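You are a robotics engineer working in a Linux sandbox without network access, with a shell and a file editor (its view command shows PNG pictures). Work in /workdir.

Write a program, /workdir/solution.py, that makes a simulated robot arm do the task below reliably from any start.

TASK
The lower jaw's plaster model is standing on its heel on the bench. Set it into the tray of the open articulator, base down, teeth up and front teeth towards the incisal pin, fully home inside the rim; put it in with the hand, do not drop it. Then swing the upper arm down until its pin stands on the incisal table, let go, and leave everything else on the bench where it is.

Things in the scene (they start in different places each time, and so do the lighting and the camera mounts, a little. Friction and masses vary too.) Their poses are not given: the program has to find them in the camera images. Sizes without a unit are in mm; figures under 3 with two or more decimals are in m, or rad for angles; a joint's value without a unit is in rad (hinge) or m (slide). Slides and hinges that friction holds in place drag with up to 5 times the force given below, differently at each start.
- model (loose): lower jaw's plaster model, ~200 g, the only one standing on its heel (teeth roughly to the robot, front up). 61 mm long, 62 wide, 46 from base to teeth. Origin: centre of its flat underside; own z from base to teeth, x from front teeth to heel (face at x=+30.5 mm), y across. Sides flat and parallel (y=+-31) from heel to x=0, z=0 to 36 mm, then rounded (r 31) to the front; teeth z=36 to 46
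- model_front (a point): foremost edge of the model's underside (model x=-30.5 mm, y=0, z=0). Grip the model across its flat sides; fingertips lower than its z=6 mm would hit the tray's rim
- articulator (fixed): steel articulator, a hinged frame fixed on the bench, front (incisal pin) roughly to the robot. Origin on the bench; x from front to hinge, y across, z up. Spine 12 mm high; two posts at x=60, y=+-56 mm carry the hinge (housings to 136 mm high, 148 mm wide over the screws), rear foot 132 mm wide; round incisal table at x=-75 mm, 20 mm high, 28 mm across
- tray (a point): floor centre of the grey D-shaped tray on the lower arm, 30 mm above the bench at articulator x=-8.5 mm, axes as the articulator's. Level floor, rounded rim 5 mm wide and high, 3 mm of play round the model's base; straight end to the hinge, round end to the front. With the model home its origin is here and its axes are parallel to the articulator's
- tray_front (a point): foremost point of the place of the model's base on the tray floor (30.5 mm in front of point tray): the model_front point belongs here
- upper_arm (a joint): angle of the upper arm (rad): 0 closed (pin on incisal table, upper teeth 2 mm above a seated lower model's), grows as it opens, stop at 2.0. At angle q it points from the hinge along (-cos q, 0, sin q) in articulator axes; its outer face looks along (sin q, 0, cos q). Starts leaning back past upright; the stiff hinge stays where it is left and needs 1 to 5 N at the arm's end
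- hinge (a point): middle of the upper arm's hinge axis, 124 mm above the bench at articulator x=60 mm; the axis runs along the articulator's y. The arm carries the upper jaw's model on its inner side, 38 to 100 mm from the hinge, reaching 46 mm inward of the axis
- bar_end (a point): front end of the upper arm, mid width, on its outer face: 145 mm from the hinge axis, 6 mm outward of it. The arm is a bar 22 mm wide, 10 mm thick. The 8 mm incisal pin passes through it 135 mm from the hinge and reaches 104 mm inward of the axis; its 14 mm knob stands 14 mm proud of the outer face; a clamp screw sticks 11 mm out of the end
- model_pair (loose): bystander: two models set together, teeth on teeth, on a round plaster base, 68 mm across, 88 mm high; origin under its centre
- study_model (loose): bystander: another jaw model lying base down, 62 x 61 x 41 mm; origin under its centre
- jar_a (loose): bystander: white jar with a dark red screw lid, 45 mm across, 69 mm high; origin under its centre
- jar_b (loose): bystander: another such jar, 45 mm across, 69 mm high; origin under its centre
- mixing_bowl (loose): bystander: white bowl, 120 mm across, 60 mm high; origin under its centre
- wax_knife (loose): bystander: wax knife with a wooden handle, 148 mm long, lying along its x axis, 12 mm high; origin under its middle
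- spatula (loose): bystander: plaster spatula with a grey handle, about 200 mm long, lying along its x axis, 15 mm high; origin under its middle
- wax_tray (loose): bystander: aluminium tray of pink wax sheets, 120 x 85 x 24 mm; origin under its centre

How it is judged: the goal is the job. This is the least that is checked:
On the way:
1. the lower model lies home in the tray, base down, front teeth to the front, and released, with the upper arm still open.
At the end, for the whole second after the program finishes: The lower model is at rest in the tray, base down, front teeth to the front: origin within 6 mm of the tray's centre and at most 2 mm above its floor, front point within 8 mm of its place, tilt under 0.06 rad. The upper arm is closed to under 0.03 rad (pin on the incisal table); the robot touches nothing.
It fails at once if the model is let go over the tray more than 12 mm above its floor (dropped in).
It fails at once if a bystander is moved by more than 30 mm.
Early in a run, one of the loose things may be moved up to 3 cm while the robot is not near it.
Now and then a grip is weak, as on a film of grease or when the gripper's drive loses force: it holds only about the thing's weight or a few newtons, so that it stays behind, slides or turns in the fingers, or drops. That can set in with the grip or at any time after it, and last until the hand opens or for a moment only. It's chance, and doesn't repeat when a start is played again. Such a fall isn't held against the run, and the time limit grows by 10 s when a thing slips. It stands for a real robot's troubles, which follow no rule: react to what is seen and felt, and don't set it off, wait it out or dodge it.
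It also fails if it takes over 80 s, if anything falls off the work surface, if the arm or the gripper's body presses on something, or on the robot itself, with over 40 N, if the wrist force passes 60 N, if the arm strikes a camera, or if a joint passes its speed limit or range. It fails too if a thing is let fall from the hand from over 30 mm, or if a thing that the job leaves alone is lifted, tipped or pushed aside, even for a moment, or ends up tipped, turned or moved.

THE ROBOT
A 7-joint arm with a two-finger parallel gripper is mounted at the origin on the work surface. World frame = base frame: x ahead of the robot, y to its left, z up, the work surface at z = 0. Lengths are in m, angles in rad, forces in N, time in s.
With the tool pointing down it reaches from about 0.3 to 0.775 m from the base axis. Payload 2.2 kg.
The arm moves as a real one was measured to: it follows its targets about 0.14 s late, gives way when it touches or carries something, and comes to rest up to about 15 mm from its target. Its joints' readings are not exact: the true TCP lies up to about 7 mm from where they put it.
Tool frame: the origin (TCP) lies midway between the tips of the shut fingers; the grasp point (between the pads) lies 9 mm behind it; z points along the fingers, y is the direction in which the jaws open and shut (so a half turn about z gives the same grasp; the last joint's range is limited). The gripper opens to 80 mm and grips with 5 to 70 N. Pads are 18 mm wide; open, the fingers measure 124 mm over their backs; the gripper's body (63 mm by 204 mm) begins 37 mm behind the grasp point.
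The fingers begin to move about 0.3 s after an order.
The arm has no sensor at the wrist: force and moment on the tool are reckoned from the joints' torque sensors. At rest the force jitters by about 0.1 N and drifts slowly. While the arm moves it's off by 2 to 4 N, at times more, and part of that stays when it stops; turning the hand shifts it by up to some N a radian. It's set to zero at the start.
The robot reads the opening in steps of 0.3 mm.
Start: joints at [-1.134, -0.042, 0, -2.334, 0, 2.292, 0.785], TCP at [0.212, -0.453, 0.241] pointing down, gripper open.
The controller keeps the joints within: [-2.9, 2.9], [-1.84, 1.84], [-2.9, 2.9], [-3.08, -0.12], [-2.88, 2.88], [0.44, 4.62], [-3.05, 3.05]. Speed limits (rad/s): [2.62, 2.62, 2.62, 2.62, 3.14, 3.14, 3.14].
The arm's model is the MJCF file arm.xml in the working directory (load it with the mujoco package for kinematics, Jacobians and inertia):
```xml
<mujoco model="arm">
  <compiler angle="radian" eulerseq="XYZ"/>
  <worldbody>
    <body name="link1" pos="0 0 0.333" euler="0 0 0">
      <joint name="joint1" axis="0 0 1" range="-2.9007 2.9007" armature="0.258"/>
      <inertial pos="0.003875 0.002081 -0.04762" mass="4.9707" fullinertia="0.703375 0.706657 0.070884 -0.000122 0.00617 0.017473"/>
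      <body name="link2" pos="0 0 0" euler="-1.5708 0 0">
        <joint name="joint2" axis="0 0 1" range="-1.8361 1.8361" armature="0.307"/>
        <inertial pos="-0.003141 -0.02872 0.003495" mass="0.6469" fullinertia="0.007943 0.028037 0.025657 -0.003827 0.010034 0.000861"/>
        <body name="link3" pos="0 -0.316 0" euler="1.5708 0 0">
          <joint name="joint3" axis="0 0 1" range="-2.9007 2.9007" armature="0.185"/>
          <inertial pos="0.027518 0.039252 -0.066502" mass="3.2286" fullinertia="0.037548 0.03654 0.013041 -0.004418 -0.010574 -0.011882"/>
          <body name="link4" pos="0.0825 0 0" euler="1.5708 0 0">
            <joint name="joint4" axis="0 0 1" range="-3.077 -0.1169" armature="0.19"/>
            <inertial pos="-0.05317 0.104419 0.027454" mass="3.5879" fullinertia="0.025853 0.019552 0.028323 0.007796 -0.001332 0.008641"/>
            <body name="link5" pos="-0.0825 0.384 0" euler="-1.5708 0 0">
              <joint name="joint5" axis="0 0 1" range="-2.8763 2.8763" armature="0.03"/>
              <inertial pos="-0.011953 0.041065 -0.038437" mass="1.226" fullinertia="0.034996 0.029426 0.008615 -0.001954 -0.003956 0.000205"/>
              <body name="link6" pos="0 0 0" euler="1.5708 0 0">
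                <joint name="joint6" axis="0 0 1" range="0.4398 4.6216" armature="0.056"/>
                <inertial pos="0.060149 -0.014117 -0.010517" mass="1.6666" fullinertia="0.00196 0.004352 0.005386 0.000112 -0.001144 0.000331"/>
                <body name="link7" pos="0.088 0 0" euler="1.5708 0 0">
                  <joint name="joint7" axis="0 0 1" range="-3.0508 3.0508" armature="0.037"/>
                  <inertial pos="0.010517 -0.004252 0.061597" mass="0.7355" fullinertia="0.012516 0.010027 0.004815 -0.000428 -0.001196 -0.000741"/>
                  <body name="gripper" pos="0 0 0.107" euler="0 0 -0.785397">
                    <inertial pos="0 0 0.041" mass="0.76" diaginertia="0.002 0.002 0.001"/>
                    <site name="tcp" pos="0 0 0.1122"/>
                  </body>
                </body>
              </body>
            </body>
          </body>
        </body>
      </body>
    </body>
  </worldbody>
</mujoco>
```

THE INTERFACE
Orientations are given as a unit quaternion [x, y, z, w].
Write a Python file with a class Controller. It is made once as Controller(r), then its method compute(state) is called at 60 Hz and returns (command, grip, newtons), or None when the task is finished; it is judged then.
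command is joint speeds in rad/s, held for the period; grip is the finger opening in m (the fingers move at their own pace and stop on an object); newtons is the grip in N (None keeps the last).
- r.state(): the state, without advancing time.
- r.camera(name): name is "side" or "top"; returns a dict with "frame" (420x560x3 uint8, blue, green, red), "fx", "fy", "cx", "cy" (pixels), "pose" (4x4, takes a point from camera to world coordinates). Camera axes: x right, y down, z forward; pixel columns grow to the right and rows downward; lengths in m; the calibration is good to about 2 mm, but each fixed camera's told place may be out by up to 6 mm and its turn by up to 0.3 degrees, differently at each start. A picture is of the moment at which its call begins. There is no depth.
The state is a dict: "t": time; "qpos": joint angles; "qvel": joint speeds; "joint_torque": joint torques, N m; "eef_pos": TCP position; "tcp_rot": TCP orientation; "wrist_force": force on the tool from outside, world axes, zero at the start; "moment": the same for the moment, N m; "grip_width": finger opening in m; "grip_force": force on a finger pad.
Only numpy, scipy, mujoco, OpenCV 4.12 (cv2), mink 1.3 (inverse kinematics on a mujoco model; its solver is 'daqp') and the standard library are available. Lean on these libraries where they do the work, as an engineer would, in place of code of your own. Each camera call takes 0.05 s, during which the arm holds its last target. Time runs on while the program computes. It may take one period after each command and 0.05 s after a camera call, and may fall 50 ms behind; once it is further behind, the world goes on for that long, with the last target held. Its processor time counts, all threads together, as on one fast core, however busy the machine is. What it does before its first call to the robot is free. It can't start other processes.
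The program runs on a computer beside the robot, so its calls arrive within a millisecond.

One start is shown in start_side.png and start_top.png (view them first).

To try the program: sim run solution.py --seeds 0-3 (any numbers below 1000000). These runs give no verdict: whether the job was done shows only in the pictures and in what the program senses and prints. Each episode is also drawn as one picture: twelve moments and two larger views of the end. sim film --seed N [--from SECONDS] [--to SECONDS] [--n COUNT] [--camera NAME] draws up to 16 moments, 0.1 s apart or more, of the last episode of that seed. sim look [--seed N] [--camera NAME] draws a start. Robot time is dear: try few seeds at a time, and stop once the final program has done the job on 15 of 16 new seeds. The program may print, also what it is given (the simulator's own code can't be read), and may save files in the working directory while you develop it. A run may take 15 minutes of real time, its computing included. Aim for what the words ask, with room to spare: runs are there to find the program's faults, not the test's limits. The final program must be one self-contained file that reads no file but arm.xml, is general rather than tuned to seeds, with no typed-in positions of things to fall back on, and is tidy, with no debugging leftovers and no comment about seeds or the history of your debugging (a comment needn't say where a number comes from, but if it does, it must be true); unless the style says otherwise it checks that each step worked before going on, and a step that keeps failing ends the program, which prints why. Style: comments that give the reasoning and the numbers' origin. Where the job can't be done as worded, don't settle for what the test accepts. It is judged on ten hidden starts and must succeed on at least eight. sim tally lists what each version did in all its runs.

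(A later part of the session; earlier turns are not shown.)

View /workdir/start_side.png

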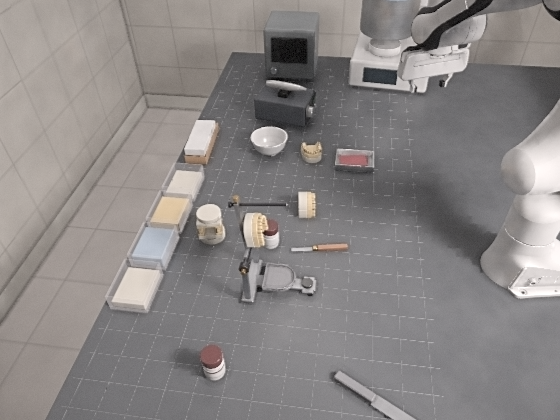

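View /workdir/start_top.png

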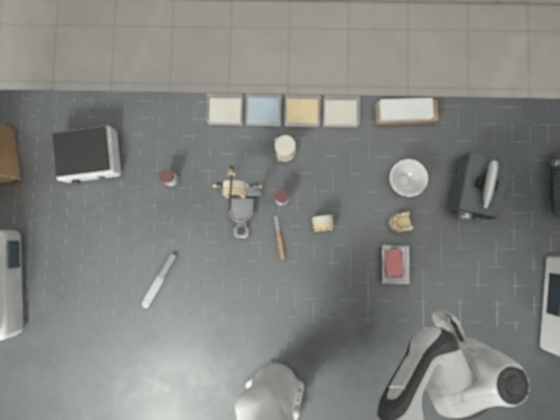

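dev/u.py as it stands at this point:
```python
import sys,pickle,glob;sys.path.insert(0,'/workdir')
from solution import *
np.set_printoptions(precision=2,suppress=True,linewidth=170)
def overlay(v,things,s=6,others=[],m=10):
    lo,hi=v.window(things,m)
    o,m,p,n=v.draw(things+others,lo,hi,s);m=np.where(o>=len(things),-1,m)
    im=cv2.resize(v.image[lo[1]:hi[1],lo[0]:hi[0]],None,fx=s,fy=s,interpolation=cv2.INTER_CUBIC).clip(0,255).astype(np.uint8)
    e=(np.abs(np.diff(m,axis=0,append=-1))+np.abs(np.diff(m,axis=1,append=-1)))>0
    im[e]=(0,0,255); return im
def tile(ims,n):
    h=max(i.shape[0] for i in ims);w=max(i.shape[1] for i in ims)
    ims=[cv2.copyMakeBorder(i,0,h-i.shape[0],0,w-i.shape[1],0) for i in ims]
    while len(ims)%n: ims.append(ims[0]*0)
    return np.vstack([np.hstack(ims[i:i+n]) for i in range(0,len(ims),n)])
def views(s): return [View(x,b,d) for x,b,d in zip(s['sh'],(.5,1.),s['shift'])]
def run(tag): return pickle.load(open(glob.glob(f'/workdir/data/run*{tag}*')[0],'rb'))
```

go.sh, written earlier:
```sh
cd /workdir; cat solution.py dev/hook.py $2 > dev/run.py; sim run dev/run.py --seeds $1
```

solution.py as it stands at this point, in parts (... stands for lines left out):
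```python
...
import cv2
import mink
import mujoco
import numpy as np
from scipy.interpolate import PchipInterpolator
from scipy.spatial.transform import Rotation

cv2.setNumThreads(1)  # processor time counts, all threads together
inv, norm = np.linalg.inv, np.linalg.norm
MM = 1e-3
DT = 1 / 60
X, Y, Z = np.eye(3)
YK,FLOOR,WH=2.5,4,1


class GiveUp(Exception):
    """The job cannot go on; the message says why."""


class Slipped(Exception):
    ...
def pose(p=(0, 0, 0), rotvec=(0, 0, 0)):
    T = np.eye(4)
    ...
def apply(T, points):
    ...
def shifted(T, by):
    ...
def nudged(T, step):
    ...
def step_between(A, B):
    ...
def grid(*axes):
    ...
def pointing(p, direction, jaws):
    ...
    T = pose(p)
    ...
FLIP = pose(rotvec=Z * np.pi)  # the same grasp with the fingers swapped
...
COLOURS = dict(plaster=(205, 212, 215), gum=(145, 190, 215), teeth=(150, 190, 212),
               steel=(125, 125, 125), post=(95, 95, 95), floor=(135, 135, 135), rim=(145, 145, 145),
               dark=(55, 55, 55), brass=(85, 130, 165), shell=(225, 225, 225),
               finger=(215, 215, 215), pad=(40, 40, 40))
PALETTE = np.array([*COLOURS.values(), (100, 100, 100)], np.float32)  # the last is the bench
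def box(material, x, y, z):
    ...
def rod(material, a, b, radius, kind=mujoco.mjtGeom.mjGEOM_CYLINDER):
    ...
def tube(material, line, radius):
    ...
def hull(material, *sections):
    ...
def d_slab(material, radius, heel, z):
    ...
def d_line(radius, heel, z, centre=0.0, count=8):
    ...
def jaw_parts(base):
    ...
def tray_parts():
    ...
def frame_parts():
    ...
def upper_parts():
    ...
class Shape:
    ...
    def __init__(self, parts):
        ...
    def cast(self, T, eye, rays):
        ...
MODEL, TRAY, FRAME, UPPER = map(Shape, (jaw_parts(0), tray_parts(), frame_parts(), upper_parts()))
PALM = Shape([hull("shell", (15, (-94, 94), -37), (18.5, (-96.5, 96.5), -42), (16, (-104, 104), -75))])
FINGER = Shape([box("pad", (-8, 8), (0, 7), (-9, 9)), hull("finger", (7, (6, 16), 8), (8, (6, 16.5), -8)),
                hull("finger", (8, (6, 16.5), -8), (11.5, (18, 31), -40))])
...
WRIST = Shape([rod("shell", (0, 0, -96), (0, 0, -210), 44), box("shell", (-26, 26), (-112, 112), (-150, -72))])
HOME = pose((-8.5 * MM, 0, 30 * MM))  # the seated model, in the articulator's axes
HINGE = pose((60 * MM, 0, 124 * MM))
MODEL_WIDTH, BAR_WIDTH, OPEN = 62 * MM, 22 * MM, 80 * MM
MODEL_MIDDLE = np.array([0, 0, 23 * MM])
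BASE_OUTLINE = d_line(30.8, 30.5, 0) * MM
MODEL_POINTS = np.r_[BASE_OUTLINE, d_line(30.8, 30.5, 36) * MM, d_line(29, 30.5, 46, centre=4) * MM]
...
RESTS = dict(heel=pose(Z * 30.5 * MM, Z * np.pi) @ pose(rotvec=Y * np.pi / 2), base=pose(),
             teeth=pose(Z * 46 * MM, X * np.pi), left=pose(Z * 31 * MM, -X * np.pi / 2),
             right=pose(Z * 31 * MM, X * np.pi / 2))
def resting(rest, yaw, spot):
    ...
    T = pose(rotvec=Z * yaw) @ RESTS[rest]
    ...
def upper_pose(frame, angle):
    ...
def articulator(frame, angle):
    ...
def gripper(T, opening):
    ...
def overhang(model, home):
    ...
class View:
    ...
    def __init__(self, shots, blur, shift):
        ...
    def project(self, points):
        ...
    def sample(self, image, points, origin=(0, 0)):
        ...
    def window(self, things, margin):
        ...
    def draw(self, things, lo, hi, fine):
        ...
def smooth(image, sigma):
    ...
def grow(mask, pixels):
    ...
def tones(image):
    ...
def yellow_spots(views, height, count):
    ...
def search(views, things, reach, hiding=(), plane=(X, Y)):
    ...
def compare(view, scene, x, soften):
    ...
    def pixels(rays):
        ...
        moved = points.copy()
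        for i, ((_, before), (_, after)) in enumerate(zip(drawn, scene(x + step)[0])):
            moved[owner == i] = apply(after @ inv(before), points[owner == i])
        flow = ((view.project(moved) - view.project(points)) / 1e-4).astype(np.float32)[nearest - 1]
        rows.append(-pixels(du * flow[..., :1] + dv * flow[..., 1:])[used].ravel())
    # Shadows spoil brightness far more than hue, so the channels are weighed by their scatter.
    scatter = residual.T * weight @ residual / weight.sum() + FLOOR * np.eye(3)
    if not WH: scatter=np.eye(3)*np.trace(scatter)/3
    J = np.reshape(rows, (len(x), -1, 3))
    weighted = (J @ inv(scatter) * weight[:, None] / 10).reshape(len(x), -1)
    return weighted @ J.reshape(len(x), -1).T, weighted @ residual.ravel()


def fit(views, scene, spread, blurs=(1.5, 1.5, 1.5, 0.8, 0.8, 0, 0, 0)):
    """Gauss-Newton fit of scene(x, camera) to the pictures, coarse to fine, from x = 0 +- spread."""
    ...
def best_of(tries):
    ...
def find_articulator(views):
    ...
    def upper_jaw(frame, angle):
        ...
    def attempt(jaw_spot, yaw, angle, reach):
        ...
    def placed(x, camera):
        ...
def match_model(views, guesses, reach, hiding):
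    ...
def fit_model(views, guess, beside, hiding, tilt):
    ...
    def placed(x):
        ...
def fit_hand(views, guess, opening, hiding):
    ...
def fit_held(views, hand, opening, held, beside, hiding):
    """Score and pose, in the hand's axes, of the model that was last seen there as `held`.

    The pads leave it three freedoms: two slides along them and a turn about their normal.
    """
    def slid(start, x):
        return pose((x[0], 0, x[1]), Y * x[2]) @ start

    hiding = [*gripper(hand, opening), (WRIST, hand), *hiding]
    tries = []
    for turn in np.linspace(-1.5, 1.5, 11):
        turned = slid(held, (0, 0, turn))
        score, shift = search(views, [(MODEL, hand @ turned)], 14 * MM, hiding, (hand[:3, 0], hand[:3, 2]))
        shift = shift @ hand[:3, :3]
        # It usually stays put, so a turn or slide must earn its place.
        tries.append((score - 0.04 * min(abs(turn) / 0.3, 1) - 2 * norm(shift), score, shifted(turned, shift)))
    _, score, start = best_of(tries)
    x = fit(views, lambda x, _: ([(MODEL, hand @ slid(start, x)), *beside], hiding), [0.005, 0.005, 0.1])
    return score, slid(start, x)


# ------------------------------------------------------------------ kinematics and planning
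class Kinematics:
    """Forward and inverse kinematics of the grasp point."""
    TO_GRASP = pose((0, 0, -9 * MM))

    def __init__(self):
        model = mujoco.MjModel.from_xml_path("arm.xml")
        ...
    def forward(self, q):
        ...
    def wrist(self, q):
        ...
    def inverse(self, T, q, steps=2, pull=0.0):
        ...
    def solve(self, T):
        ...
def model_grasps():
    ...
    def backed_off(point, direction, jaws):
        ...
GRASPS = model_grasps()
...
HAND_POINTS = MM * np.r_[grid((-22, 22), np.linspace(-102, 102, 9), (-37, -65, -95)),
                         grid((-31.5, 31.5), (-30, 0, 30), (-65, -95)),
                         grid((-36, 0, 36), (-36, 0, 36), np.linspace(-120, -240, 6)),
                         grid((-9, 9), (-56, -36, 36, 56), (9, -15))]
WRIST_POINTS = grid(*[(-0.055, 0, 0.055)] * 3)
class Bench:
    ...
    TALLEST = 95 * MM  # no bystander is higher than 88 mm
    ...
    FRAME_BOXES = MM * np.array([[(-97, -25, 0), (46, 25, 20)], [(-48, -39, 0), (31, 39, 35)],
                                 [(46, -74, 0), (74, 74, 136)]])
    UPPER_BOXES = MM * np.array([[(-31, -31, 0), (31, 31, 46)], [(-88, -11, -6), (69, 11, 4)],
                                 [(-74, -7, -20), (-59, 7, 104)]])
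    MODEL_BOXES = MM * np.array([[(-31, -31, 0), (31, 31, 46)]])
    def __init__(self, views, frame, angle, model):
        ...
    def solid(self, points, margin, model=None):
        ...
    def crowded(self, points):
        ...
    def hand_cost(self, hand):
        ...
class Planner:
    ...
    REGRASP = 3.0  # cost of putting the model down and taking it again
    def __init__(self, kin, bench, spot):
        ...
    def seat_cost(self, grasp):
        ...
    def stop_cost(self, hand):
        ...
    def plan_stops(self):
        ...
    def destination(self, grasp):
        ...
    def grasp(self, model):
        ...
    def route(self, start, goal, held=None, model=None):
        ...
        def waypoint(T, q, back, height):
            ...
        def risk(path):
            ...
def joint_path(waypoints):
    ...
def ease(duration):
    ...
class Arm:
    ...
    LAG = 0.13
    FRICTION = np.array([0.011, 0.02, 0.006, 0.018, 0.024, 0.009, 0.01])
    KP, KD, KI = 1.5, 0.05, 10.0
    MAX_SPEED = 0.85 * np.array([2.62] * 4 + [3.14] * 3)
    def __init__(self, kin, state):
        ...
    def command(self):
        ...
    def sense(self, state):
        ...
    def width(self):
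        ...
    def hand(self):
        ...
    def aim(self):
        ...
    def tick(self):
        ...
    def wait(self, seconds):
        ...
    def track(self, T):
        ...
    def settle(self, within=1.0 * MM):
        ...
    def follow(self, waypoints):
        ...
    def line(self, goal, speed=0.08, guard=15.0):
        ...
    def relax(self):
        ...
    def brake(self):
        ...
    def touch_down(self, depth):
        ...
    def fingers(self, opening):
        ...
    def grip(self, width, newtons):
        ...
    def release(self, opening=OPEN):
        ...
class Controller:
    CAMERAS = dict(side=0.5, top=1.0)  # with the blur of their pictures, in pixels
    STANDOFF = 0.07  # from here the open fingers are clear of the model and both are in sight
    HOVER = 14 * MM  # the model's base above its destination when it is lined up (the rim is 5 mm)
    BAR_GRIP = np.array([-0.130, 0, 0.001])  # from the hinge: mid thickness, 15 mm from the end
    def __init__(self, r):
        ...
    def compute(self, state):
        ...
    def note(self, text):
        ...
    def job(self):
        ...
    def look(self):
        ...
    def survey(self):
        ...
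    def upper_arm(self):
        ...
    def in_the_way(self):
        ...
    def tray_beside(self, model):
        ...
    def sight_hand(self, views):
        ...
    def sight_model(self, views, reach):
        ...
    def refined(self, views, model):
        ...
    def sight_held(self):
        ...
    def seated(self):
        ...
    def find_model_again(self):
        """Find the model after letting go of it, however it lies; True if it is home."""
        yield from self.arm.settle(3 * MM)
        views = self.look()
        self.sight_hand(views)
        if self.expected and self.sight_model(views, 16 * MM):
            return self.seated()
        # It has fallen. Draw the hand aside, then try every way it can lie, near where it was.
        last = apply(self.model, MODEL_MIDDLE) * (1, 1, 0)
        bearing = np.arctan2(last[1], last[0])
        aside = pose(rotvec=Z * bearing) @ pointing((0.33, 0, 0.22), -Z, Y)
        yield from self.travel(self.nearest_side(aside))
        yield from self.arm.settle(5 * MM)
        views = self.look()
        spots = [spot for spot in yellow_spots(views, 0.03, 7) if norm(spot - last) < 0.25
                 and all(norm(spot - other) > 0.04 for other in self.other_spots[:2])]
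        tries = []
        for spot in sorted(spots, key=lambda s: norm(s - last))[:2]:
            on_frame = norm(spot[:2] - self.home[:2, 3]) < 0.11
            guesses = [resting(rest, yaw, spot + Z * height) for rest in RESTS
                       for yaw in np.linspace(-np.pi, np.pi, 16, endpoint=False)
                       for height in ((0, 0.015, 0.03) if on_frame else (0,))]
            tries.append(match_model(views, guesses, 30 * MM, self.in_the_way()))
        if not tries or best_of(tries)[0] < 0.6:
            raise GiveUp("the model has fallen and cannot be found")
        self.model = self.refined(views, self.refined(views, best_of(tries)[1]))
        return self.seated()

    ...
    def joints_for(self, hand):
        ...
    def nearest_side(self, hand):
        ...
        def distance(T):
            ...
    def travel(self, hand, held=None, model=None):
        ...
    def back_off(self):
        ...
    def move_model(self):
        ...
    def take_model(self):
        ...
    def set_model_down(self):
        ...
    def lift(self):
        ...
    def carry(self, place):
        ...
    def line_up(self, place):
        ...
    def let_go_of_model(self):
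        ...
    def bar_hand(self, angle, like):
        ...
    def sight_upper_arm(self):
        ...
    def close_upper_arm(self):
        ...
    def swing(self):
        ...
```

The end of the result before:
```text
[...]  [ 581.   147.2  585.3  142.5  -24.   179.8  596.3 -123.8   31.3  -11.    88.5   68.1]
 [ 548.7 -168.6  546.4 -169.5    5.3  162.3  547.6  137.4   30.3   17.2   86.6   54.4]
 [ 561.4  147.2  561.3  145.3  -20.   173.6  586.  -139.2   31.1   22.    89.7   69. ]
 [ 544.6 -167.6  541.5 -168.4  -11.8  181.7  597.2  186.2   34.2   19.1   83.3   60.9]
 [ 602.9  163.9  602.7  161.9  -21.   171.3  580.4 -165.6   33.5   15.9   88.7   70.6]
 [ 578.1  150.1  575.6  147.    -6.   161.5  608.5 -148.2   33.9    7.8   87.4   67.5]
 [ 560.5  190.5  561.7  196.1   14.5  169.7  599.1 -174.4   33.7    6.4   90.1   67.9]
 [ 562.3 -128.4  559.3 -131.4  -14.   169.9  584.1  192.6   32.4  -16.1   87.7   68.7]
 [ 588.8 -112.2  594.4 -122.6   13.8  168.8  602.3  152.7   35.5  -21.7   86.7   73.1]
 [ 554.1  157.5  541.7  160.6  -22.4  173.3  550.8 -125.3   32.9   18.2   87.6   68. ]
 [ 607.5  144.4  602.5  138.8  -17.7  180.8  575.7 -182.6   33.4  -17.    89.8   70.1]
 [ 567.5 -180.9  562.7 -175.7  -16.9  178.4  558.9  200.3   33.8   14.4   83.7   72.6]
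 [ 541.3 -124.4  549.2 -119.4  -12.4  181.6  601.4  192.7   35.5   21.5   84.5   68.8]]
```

```bash
cd /workdir; python - <<'E'
s=open('solution.py').read()
s=s.replace('\nYK,FLOOR,WH=2.5,4,1','').replace('YK *','2.5 *').replace('FLOOR *','2 *').replace("    if not WH: scatter=np.eye(3)*np.trace(scatter)/3\n","")
a=s.index('    tries = []\n    for turn in');b=s.index('# ------------------------------------------------------------------ kinematics')
s=s[:a]+'''
    def attempt(turn, reach):
        turned = slid(held, (0, 0, turn))
        score, shift = search(views, [(MODEL, hand @ turned)], reach, hiding, (hand[:3, 0], hand[:3, 2]))
        return score, shifted(turned, shift @ hand[:3, :3])

    def refined(start, turn):
        x = fit(views, lambda x, _: ([(MODEL, hand @ slid(start, x)), *beside], hiding), [0.005, 0.005, turn])
        return slid(start, x)

    # It usually stays put, and little of it shows: another pose must match clearly better, and
    # turns under 0.2 rad are not believed, as the fit scatters by half that.
    score, start = attempt(0, 0)
    other = best_of([attempt(turn, 12 * MM) for turn in np.linspace(-1.5, 1.5, 11)])
    if other[0] > score + 0.04:
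        score, start = other
    found = refined(start, 0.2)
    if norm(step_between(held, found)[3:]) < 0.2:
        found = refined(pose(found[:3, 3] - held[:3, 3] + (held - found)[:3, :3] @ -MODEL_MIDDLE) @ held, 1e-4)
    return score, found


'''+s[b:]
s=s.replace("pose(found[:3, 3] - held[:3, 3] + (held - found)[:3, :3] @ -MODEL_MIDDLE) @ held","shifted(held, apply(found, MODEL_MIDDLE) - apply(held, MODEL_MIDDLE))")
s=s.replace("(WRIST, hand), *hiding]\n\n\n","(WRIST, hand), *hiding]\n\n")
open('solution.py','w').write(s)
E
bash dev/go.sh 1-3
```

```text
seed 1: ran (45.53 s, 7.39 s of it while the program computed)
  peaks (forces smoothed over 0.04 s; joint_speed as a share of its limit): {'wrist_N': 4.19, 'joint_speed': 0.78}
  printed:
          [0.0] match_model 0.88
          [0.0] fit_model [574.1 200.1  35.4]
          [5.6] fit_hand [-3.6  3.7 -2.3] total [-3.6  3.7 -2.3] track d [1.3 0.3 1.4] [ 0.1 -0.2  0.2]
          [5.6] match_model 0.88
          [5.6] fit_model rel [122.3 335.6   6.2] [-208.4   27.   208.4] over 334.4
          [7.1] fit_hand [ 0.7 -0.2 -1.1] total [-2.9  3.4 -3.4] track d [-1.1  1.1 -1. ] [-0.1  0.2  0.4]
          [7.1] match_model 0.86
          [7.1] fit_model rel [122.3 335.6   6.2] [-208.4   27.   208.4] over 334.4
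          [16.8] fit_hand [0.3 4.7 3.8] total [-2.5  8.1  0.4] track d [ 0.9 -0.3 -2.8] [ 0.3  0.  -0.3]
          [16.8] fit_held 0.84 d [-0.6  0.   5.3] [0. 0. 0.] grasp [-0.4  0.  31.1] rel [-33.6   4.   31.7] [ 0.3 -0.1 -0.3] over 33.5
          [18.7] fit_hand [-0.2  0.4 -1.3] total [-2.7  8.5 -0.9] track d [ 0.5 -0.8  0.3] [ 0.1 -0.3  0.1]
          [18.7] fit_held 0.83 d [-0.7  0.  -2. ] [ 0. -0.  0.] grasp [ 0.5  0.  29.2] rel [-0.6 -0.4 14.8] [-0.  -0.3  0.1] over 0.5
          [20.7] fit_hand [ 0.3 -0.5 -0.2] total [-2.5  8.  -1.2] track d [ 0.5 -0.2  2.8] [-0.1 -0.6  0.1]
          [20.7] fit_held 0.85 d [-1.2  0.   0.9] [0. 0. 0.] grasp [-1.  0. 29.] rel [ 2.3 -0.9  4.8] [-0.3 -0.5  0.1] over 2.3
     20.7 s  the model is not down yet
          [22.6] fit_hand [-0.2  0.4 -0.4] total [-2.7  8.4 -1.5] track d [ 0.8 -0.4 -0.1] [ 0.  -0.1  0. ]
          [22.6] fit_held 0.82 d [ 0.8  0.  -1.2] [0. 0. 0.] grasp [ 0.4  0.  28.7] rel [-0.8 -0.2 13.9] [-0.  -0.1  0. ] over 0.6
          [24.6] fit_hand [ 0.2 -0.4 -0.1] total [-2.5  8.  -1.6] track d [ 0.4 -0.2  2.1] [-0.1 -0.5  0.1]
          [24.6] fit_held 0.84 d [-1.2  0.   1. ] [0. 0. 0.] grasp [-1.2  0.  28.5] rel [ 2.2 -0.7  4.9] [-0.2 -0.5  0.1] over 2.2
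     24.6 s  the model is not down yet
          [26.5] fit_hand [-0.3 -0.3 -0.5] total [-2.8  7.7 -2.1] track d [0.9 0.1 0.3] [ 0.1 -0.2  0. ]
          [26.5] fit_held 0.83 d [ 1.8  0.  -1.6] [ 0. -0.  0.] grasp [ 1.2  0.  28.6] rel [-1.8 -0.3 13.7] [ 0.  -0.3  0. ] over 1.7
          [27.5] fit_hand [ 0.3 -0.   0.2] total [-2.5  7.7 -1.9] track d [ 0.4  0.8 -0.1] [-0.4 -0.1  0.6]
          [27.5] fit_held 0.82 d [ 0.1  0.  -0. ] [ 0. -0.  0.] grasp [ 1.3  0.  28.7] rel [ 0.7  0.5 14. ] [-0.4 -0.   0.6] over 0.9
          [29.4] fit_hand [0.1 0.3 0.5] total [-2.4  8.  -1.5] track d [-0.1  0.2  2. ] [ 0.  -0.5  0.1]
          [29.4] fit_held 0.85 d [-1.3  0.   1.7] [0. 0. 0.] grasp [-0.8  0.  29. ] rel [2.3 0.5 4.6] [-0.1 -0.4  0.1] over 2.3
     29.4 s  the model is not down yet
          [31.4] fit_hand [-0.3  0.2  0.1] total [-2.7  8.2 -1.3] track d [ 0.6 -0.4  0.5] [ 0.  -0.3  0. ]
          [31.4] fit_held 0.82 d [ 1.5  0.  -1.6] [0. 0. 0.] grasp [ 1.5  0.  28.9] rel [-1.9 -0.3 14.7] [-0.  -0.3  0. ] over 1.7
          [32.4] fit_hand [ 0.2 -0.7 -0.4] total [-2.6  7.5 -1.8] track d [-0.   0.7  0.6] [-0.2  0.   0.3]
          [32.4] fit_held 0.82 d [-0.2  0.   0.6] [0. 0. 0.] grasp [ 0.9  0.  29.2] rel [ 0.7 -0.1 14. ] [-0.2  0.1  0.3] over 0.8
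          [34.4] fit_hand [0.1 0.4 0.4] total [-2.4  7.9 -1.4] track d [0.6 0.1 2.5] [-0.  -0.7  0.1]
          [34.4] fit_held 0.85 d [-0.8  0.   1. ] [0. 0. 0.] grasp [-0.4  0.  29.3] rel [2.3 0.3 4.3] [-0.2 -0.7  0.1] over 2.4
     34.4 s  the model is not down yet
          [36.4] fit_hand [-0.2  0.4 -0.1] total [-2.6  8.3 -1.5] track d [ 0.8 -0.4  0.2] [ 0.1 -0.2 -0. ]
          [36.4] fit_held 0.82 d [ 0.5  0.  -1.1] [0. 0. 0.] grasp [ 0.7  0.  28.9] rel [-0.5 -0.1 14.5] [ 0.1 -0.2 -0. ] over 0.3
          [38.3] fit_hand [ 0.2 -0.3  0.1] total [-2.4  8.  -1.4] track d [ 0.3 -0.2  2.2] [-0.1 -0.4  0.1]
          [38.3] fit_held 0.85 d [-1.4  0.   1.1] [0. 0. 0.] grasp [-1.   0.  28.6] rel [ 2.2 -0.7  5. ] [-0.2 -0.4  0.1] over 2.3
     38.3 s  the model is not down yet
          [40.2] fit_hand [-0.3  0.1 -0.4] total [-2.7  8.1 -1.8] track d [ 0.8 -0.1  0.3] [ 0.1 -0.2  0. ]
          [40.2] fit_held 0.82 d [ 1.5  0.  -1.6] [0. 0. 0.] grasp [ 1.1  0.  28.6] rel [-1.6 -0.  13.9] [ 0.  -0.2  0. ] over 1.4
          [41.2] fit_hand [ 0.2 -0.5  0. ] total [-2.4  7.7 -1.8] track d [-0.2  0.3 -0.1] [-0.3 -0.1  0.3]
          [41.2] fit_held 0.81 d [0.2 0.  0.9] [0. 0. 0.] grasp [ 0.6  0.  29.4] rel [ 0.5 -0.2 13.1] [-0.3 -0.   0.3] over 0.6
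          [43.2] fit_hand [0.1 0.  0.3] total [-2.4  7.7 -1.6] track d [ 0.4 -0.   2.5] [-0.  -0.6  0.1]
          [43.2] fit_held 0.85 d [-1.6  0.   1. ] [0. 0. 0.] grasp [-1.2  0.  28.9] rel [ 2.4 -0.1  4.5] [-0.1 -0.6  0.1] over 2.5
     43.2 s  the model is not down yet
    Stopped: the model would not go down into its place.
    data/run1799224470.6.pk
seed 2: ran (42.13 s, 8.29 s of it while the program computed)
  peaks (forces smoothed over 0.04 s; joint_speed as a share of its limit): {'wrist_N': 3.61, 'joint_speed': 0.78}
  printed:
          [0.0] match_model 0.90
          [0.0] fit_model [ 585.9 -139.2   31.1]
          [4.3] fit_hand [ 1.8  5.5 -2.6] total [ 1.8  5.5 -2.6] track d [ 0.9 -0.6  1.5] [-0.3 -0.3  0.2]
          [4.3] match_model 0.89
          [4.3] fit_model rel [ 102.2 -262.2    0.5] [-221.7    1.   221.7] over 262.0
          [12.9] fit_hand [ 0.9 -2.2 -2.3] total [ 2.7  3.2 -4.9] track d [ 0.8 -1.3  1.4] [-0.1 -0.3  0. ]
          [12.9] fit_held 0.80 d [-0.5  0.  -3.7] [0. 0. 0.] grasp [ 6.1  0.  24.5] rel [-39.8  -3.1  36.1] [-0.  -0.3  0. ] over 39.7
          [15.1] fit_hand [-0.9  1.2  1.3] total [ 1.8  4.4 -3.6] track d [0.8 0.5 0.1] [-0.  -0.3 -0.1]
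          [15.1] fit_held 0.82 d [-0.3  0.   0.3] [0. 0. 0.] grasp [ 5.7  0.  24.5] rel [ 0.1  1.6 15.3] [ 0.  -0.3 -0.1] over 1.4
          [16.5] fit_hand [0.3 0.6 0.4] total [ 2.1  5.  -3.3] track d [-0.6 -0.5  0.6] [0.1 0.1 0.1]
          [16.5] fit_held 0.80 d [0.6 0.  0.3] [0. 0. 0.] grasp [ 5.9  0.  25.1] rel [-0.6  0.1 14.4] [0.  0.1 0.1] over 0.4
          [18.5] fit_hand [-0.  -0.5 -0.3] total [ 2.1  4.5 -3.6] track d [0.2 0.2 1.9] [-0.1 -0.6 -0. ]
          [18.5] fit_held 0.79 d [-0.6  0.  -0.2] [ 0. -0.  0.] grasp [ 5.6  0.  24.6] rel [ 0.7 -0.2  4.1] [ 0.  -0.6 -0. ] over 0.7
     18.5 s  the model is not down yet
          [20.8] fit_hand [-0.2 -0.1 -0.2] total [ 1.9  4.4 -3.8] track d [0.8 0.6 0. ] [-0.  -0.2 -0. ]
          [20.8] fit_held 0.81 d [0.2 0.  0.1] [0. 0. 0.] grasp [ 5.7  0.  24.8] rel [ 0.4  0.6 13.6] [ 0.  -0.2 -0. ] over 0.4
          [22.8] fit_hand [0.2 0.2 0.1] total [ 2.1  4.6 -3.6] track d [ 0.3 -0.2  1.1] [-0.2 -0.6 -0. ]
          [22.8] fit_held 0.78 d [-0.5  0.  -0.3] [ 0. -0.  0.] grasp [ 5.6  0.  24.2] rel [0.8 0.1 4.3] [-0.  -0.6 -0. ] over 0.8
     22.8 s  the model is not down yet
          [25.0] fit_hand [-0.3 -0.1 -0. ] total [ 1.8  4.5 -3.6] track d [ 0.9  0.3 -0.1] [-0.  -0.2  0. ]
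          [25.0] fit_held 0.81 d [0.4 0.  0.1] [0. 0. 0.] grasp [ 5.8  0.  24.6] rel [ 0.4  0.4 13.4] [ 0.  -0.2  0. ] over 0.4
          [27.1] fit_hand [ 0.3 -0.1  0. ] total [ 2.1  4.5 -3.6] track d [ 0.3 -0.2  0.8] [-0.1 -0.4 -0. ]
          [27.1] fit_held 0.79 d [-0.   0.   0.3] [ 0. -0.  0.] grasp [ 5.6  0.  24.9] rel [ 1.  -0.2  3.8] [-0.  -0.5 -0. ] over 1.0
     27.1 s  the model is not down yet
          [29.4] fit_hand [-0.3 -0.1 -0.3] total [ 1.8  4.3 -3.9] track d [ 1.  -0.1 -0.1] [-0.1 -0.2 -0. ]
          [29.4] fit_held 0.81 d [0.3 0.  0.2] [0. 0. 0.] grasp [ 5.7  0.  25.2] rel [ 0.7 -0.1 13.2] [-0.  -0.2 -0. ] over 0.7
          [31.3] fit_hand [0.3 0.2 0.2] total [ 2.2  4.6 -3.7] track d [ 0.2 -0.1  1.1] [-0.1 -0.6 -0. ]
          [31.3] fit_held 0.78 d [-0.6  0.  -0.5] [ 0. -0.  0.] grasp [ 5.6  0.  24.4] rel [0.8 0.2 4.1] [-0.  -0.6 -0. ] over 0.8
     31.3 s  the model is not down yet
          [33.4] fit_hand [-0.4  0.1  0.1] total [ 1.7  4.7 -3.6] track d [ 0.9 -0.1  0.1] [-0.1 -0.2 -0. ]
          [33.4] fit_held 0.80 d [0.3 0.  0.4] [0. 0. 0.] grasp [ 5.5  0.  25. ] rel [ 0.6  0.1 13.7] [-0.1 -0.3 -0. ] over 0.6
          [35.4] fit_hand [ 0.4 -0.2 -0.1] total [ 2.1  4.5 -3.7] track d [ 0.4 -0.1  1.4] [-0.1 -0.6 -0. ]
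          [35.4] fit_held 0.79 d [-0.3  0.  -0.3] [ 0. -0.  0.] grasp [ 5.5  0.  24.6] rel [ 0.9 -0.1  3.9] [-0.  -0.6 -0. ] over 0.9
     35.4 s  the model is not down yet
          [37.7] fit_hand [-0.2 -0.   0.3] total [ 1.9  4.5 -3.5] track d [ 0.8  0.6 -0.2] [-0.1 -0.2  0.1]
          [37.7] fit_held 0.81 d [ 0.2  0.  -0. ] [0. 0. 0.] grasp [ 5.7  0.  24.7] rel [ 0.3  0.6 13.9] [-0.1 -0.2  0.1] over 0.4
          [39.7] fit_hand [ 0.3  0.1 -0.2] total [ 2.2  4.6 -3.6] track d [ 0.3 -0.   2. ] [-0.1 -0.6 -0. ]
          [39.7] fit_held 0.78 d [-0.1  0.   0.1] [ 0. -0.  0.] grasp [ 5.5  0.  24.7] rel [0.9 0.2 3.8] [ 0.  -0.6 -0. ] over 0.9
     39.7 s  the model is not down yet
    Stopped: the model would not go down into its place.
    data/run1799224458.2.pk
seed 3: ran (40.34 s, 6.79 s of it while the program computed)
  peaks (forces smoothed over 0.04 s; joint_speed as a share of its limit): {'wrist_N': 4.0, 'joint_speed': 0.78}
  printed:
          [0.0] match_model 0.87
          [0.0] fit_model [547.4 137.6  30.7]
          [5.2] fit_hand [-1.  -1.4 -5.7] total [-1.  -1.4 -5.7] track d [0.7 1.7 0.1] [ 0.2 -0.2  0.3]
          [5.2] match_model 0.88
          [5.2] fit_model rel [ 44.6 296.6   0.3] [-210.4   23.5  210.4] over 295.7
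          [6.7] fit_hand [ 0.7  0.2 -0.5] total [-0.3 -1.2 -6.2] track d [-1.5  0.5 -1.1] [-0.2  0.3  0.2]
          [6.7] match_model 0.88
          [6.7] fit_model rel [ 44.7 296.6   0.2] [-210.5   23.3  210.5] over 295.7
          [15.7] fit_hand [0.7 0.2 2.4] total [ 0.4 -1.1 -3.8] track d [ 0.   1.5 -1.2] [0.1 0.1 0. ]
          [15.7] fit_held 0.78 d [-0.9  0.   0.9] [0. 0. 0.] grasp [ 2.5  0.  28. ] rel [-38.    1.7  35.2] [0.1 0.1 0. ] over 37.8
          [17.8] fit_hand [-0.6  1.6  1.2] total [-0.3  0.5 -2.6] track d [ 0.7 -0.5  0.2] [-0.  -0.3  0.1]
          [17.8] fit_held 0.68 d [-0.5  0.   0.2] [ 0. -0.  0.] grasp [ 2.1  0.  27.8] rel [ 0.7  1.1 15.6] [-0.  -0.3  0.1] over 0.9
          [19.8] fit_hand [ 0.3 -0.8 -0.7] total [ 0.1 -0.2 -3.3] track d [0.4 0.  2.1] [-0.1 -0.5  0.1]
          [19.8] fit_held 0.70 d [-1.   0.  -1.2] [0. 0. 0.] grasp [ 2.2  0.  26.2] rel [ 0.7 -0.8  4.2] [-0.1 -0.5  0.1] over 0.7
     19.8 s  the model is not down yet
          [21.3] fit_hand [ 0.4 -0.1 -0.2] total [ 0.5 -0.3 -3.5] track d [ 0.5 -0.3 -0.6] [ 0.1 -0.1 -0.1]
          [21.3] fit_held 0.73 d [0.4 0.  0.1] [0. 0. 0.] grasp [ 2.4  0.  26.5] rel [ 0.7 -0.4 12.8] [ 0.1 -0.1 -0.1] over 0.7
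          [23.2] fit_hand [-0.4  0.3  0.6] total [ 0.1  0.  -2.9] track d [0.1 0.1 1.8] [-0.  -0.6  0.1]
          [23.2] fit_held 0.69 d [-0.3  0.   0.4] [0. 0. 0.] grasp [ 1.9  0.  26.5] rel [0.4 0.4 4.1] [-0.1 -0.6  0.1] over 0.4
     23.2 s  the model is not down yet
          [24.8] fit_hand [ 0.2 -0.1 -0.8] total [ 0.3 -0.1 -3.7] track d [ 0.6 -0.2 -0.8] [ 0.1 -0.1 -0.1]
          [24.8] fit_held 0.73 d [ 0.7  0.  -0. ] [0. 0. 0.] grasp [ 2.4  0.  27. ] rel [ 0.3 -0.4 11.9] [ 0.1 -0.1 -0.1] over 0.3
          [26.7] fit_hand [-0.2 -0.1  0.4] total [ 0.1 -0.2 -3.3] track d [ 0.3 -0.3  2.1] [-0.1 -0.4 -0. ]
          [26.7] fit_held 0.70 d [-0.8  0.  -0.4] [0. 0. 0.] grasp [ 2.1  0.  26.2] rel [ 0.5 -0.4  4.1] [-0.1 -0.4 -0. ] over 0.5
     26.7 s  the model is not down yet
          [28.3] fit_hand [ 0.3 -0.  -0.4] total [ 0.4 -0.2 -3.7] track d [ 0.4 -0.5 -0.8] [ 0.  -0.1 -0. ]
          [28.3] fit_held 0.73 d [0.5 0.  0.1] [0. 0. 0.] grasp [ 2.5  0.  26.6] rel [ 0.3 -0.5 12.4] [ 0.  -0.1 -0. ] over 0.3
          [30.4] fit_hand [-0.3  0.1  0.4] total [ 0.1 -0.2 -3.4] track d [ 0.2 -0.7  0.9] [ 0.  -0.5 -0.1]
          [30.4] fit_held 0.71 d [-0.3  0.   0.2] [0. 0. 0.] grasp [ 2.1  0.  26.5] rel [ 0.3 -0.6  3.8] [-0.  -0.5 -0.1] over 0.4
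     30.4 s  the model is not down yet
          [31.9] fit_hand [ 0.4 -0.1 -0.4] total [ 0.5 -0.3 -3.8] track d [ 0.4 -0.1 -0.9] [ 0.1 -0.  -0. ]
          [31.9] fit_held 0.73 d [ 0.2  0.  -0.3] [0. 0. 0.] grasp [ 2.5  0.  26.4] rel [ 0.4 -0.2 12.8] [ 0.1 -0.  -0. ] over 0.4
          [34.1] fit_hand [-0.4  0.   0.7] total [ 0.1 -0.2 -3.1] track d [0.1 0.1 2.3] [-0.1 -0.6  0.1]
          [34.1] fit_held 0.70 d [-0.3  0.   0.1] [0. 0. 0.] grasp [ 2.2  0.  26.3] rel [0.2 0.1 4.1] [-0.1 -0.6  0.1] over 0.2
     34.1 s  the model is not down yet
          [35.8] fit_hand [ 0.4 -0.  -1. ] total [ 0.5 -0.3 -4.1] track d [ 0.3  0.  -0.9] [ 0. -0.  0.]
          [35.8] fit_held 0.72 d [ 0.   0.  -0.5] [0. 0. 0.] grasp [ 2.6  0.  26. ] rel [ 0.3 -0.1 12.4] [ 0. -0.  0.] over 0.3
          [37.9] fit_hand [-0.4  0.   0.8] total [ 0.1 -0.2 -3.3] track d [ 0.1 -0.7  1.6] [-0.  -0.6 -0.1]
          [37.9] fit_held 0.71 d [-0.   0.   0.5] [0. 0. 0.] grasp [ 2.3  0.  26.3] rel [ 0.2 -0.7  4.1] [-0.  -0.6 -0.1] over 0.5
     37.9 s  the model is not down yet
    Stopped: the model would not go down into its place.
    data/run1799224436.0.pk
seed 1 drawn, picture: /workdir/pics/film_21_1.png
seed 2 drawn, picture: /workdir/pics/film_21_2.png
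seed 3 drawn, picture: /workdir/pics/film_21_3.png
3 run
```

```bash
cd /workdir/dev; cat > v4.py <<'E'
from u import *
ims=[]
for tag,i in(('4470.6',6),('4458.2',6),('4436.0',6)):
    L=run(tag);s=L['shots'][i];M=L['shots'][i+1]['model'];h=L['shots'][i]['hand'];print(s['t'],M[2,3])
    M0=shifted(M,Z*(0.03-M[2,3]));V=views(s)
    ims+=[overlay(V[0],[(MODEL,m),(TRAY,L['frame']@HOME)],11,gripper(h,s['w']),m=3) for m in(M,M0)]+[overlay(V[1],[(MODEL,M0),(TRAY,L['frame']@HOME)],11,gripper(h,s['w']),m=3)]
    lo,hi=V[0].window([(MODEL,M),(TRAY,L['frame']@HOME)],3);ims.append(cv2.resize(V[0].image[lo[1]:hi[1],lo[0]:hi[0]],None,fx=11,fy=11,interpolation=cv2.INTER_CUBIC).clip(0,255).astype(np.uint8))
cv2.imwrite('/tmp/a.png',tile(ims,4))
E
python v4.py
```

View /tmp/a.png

```text
20.6583 0.034771389619875324
18.4917 0.03406960803509876
19.75 0.03419889294442448
```

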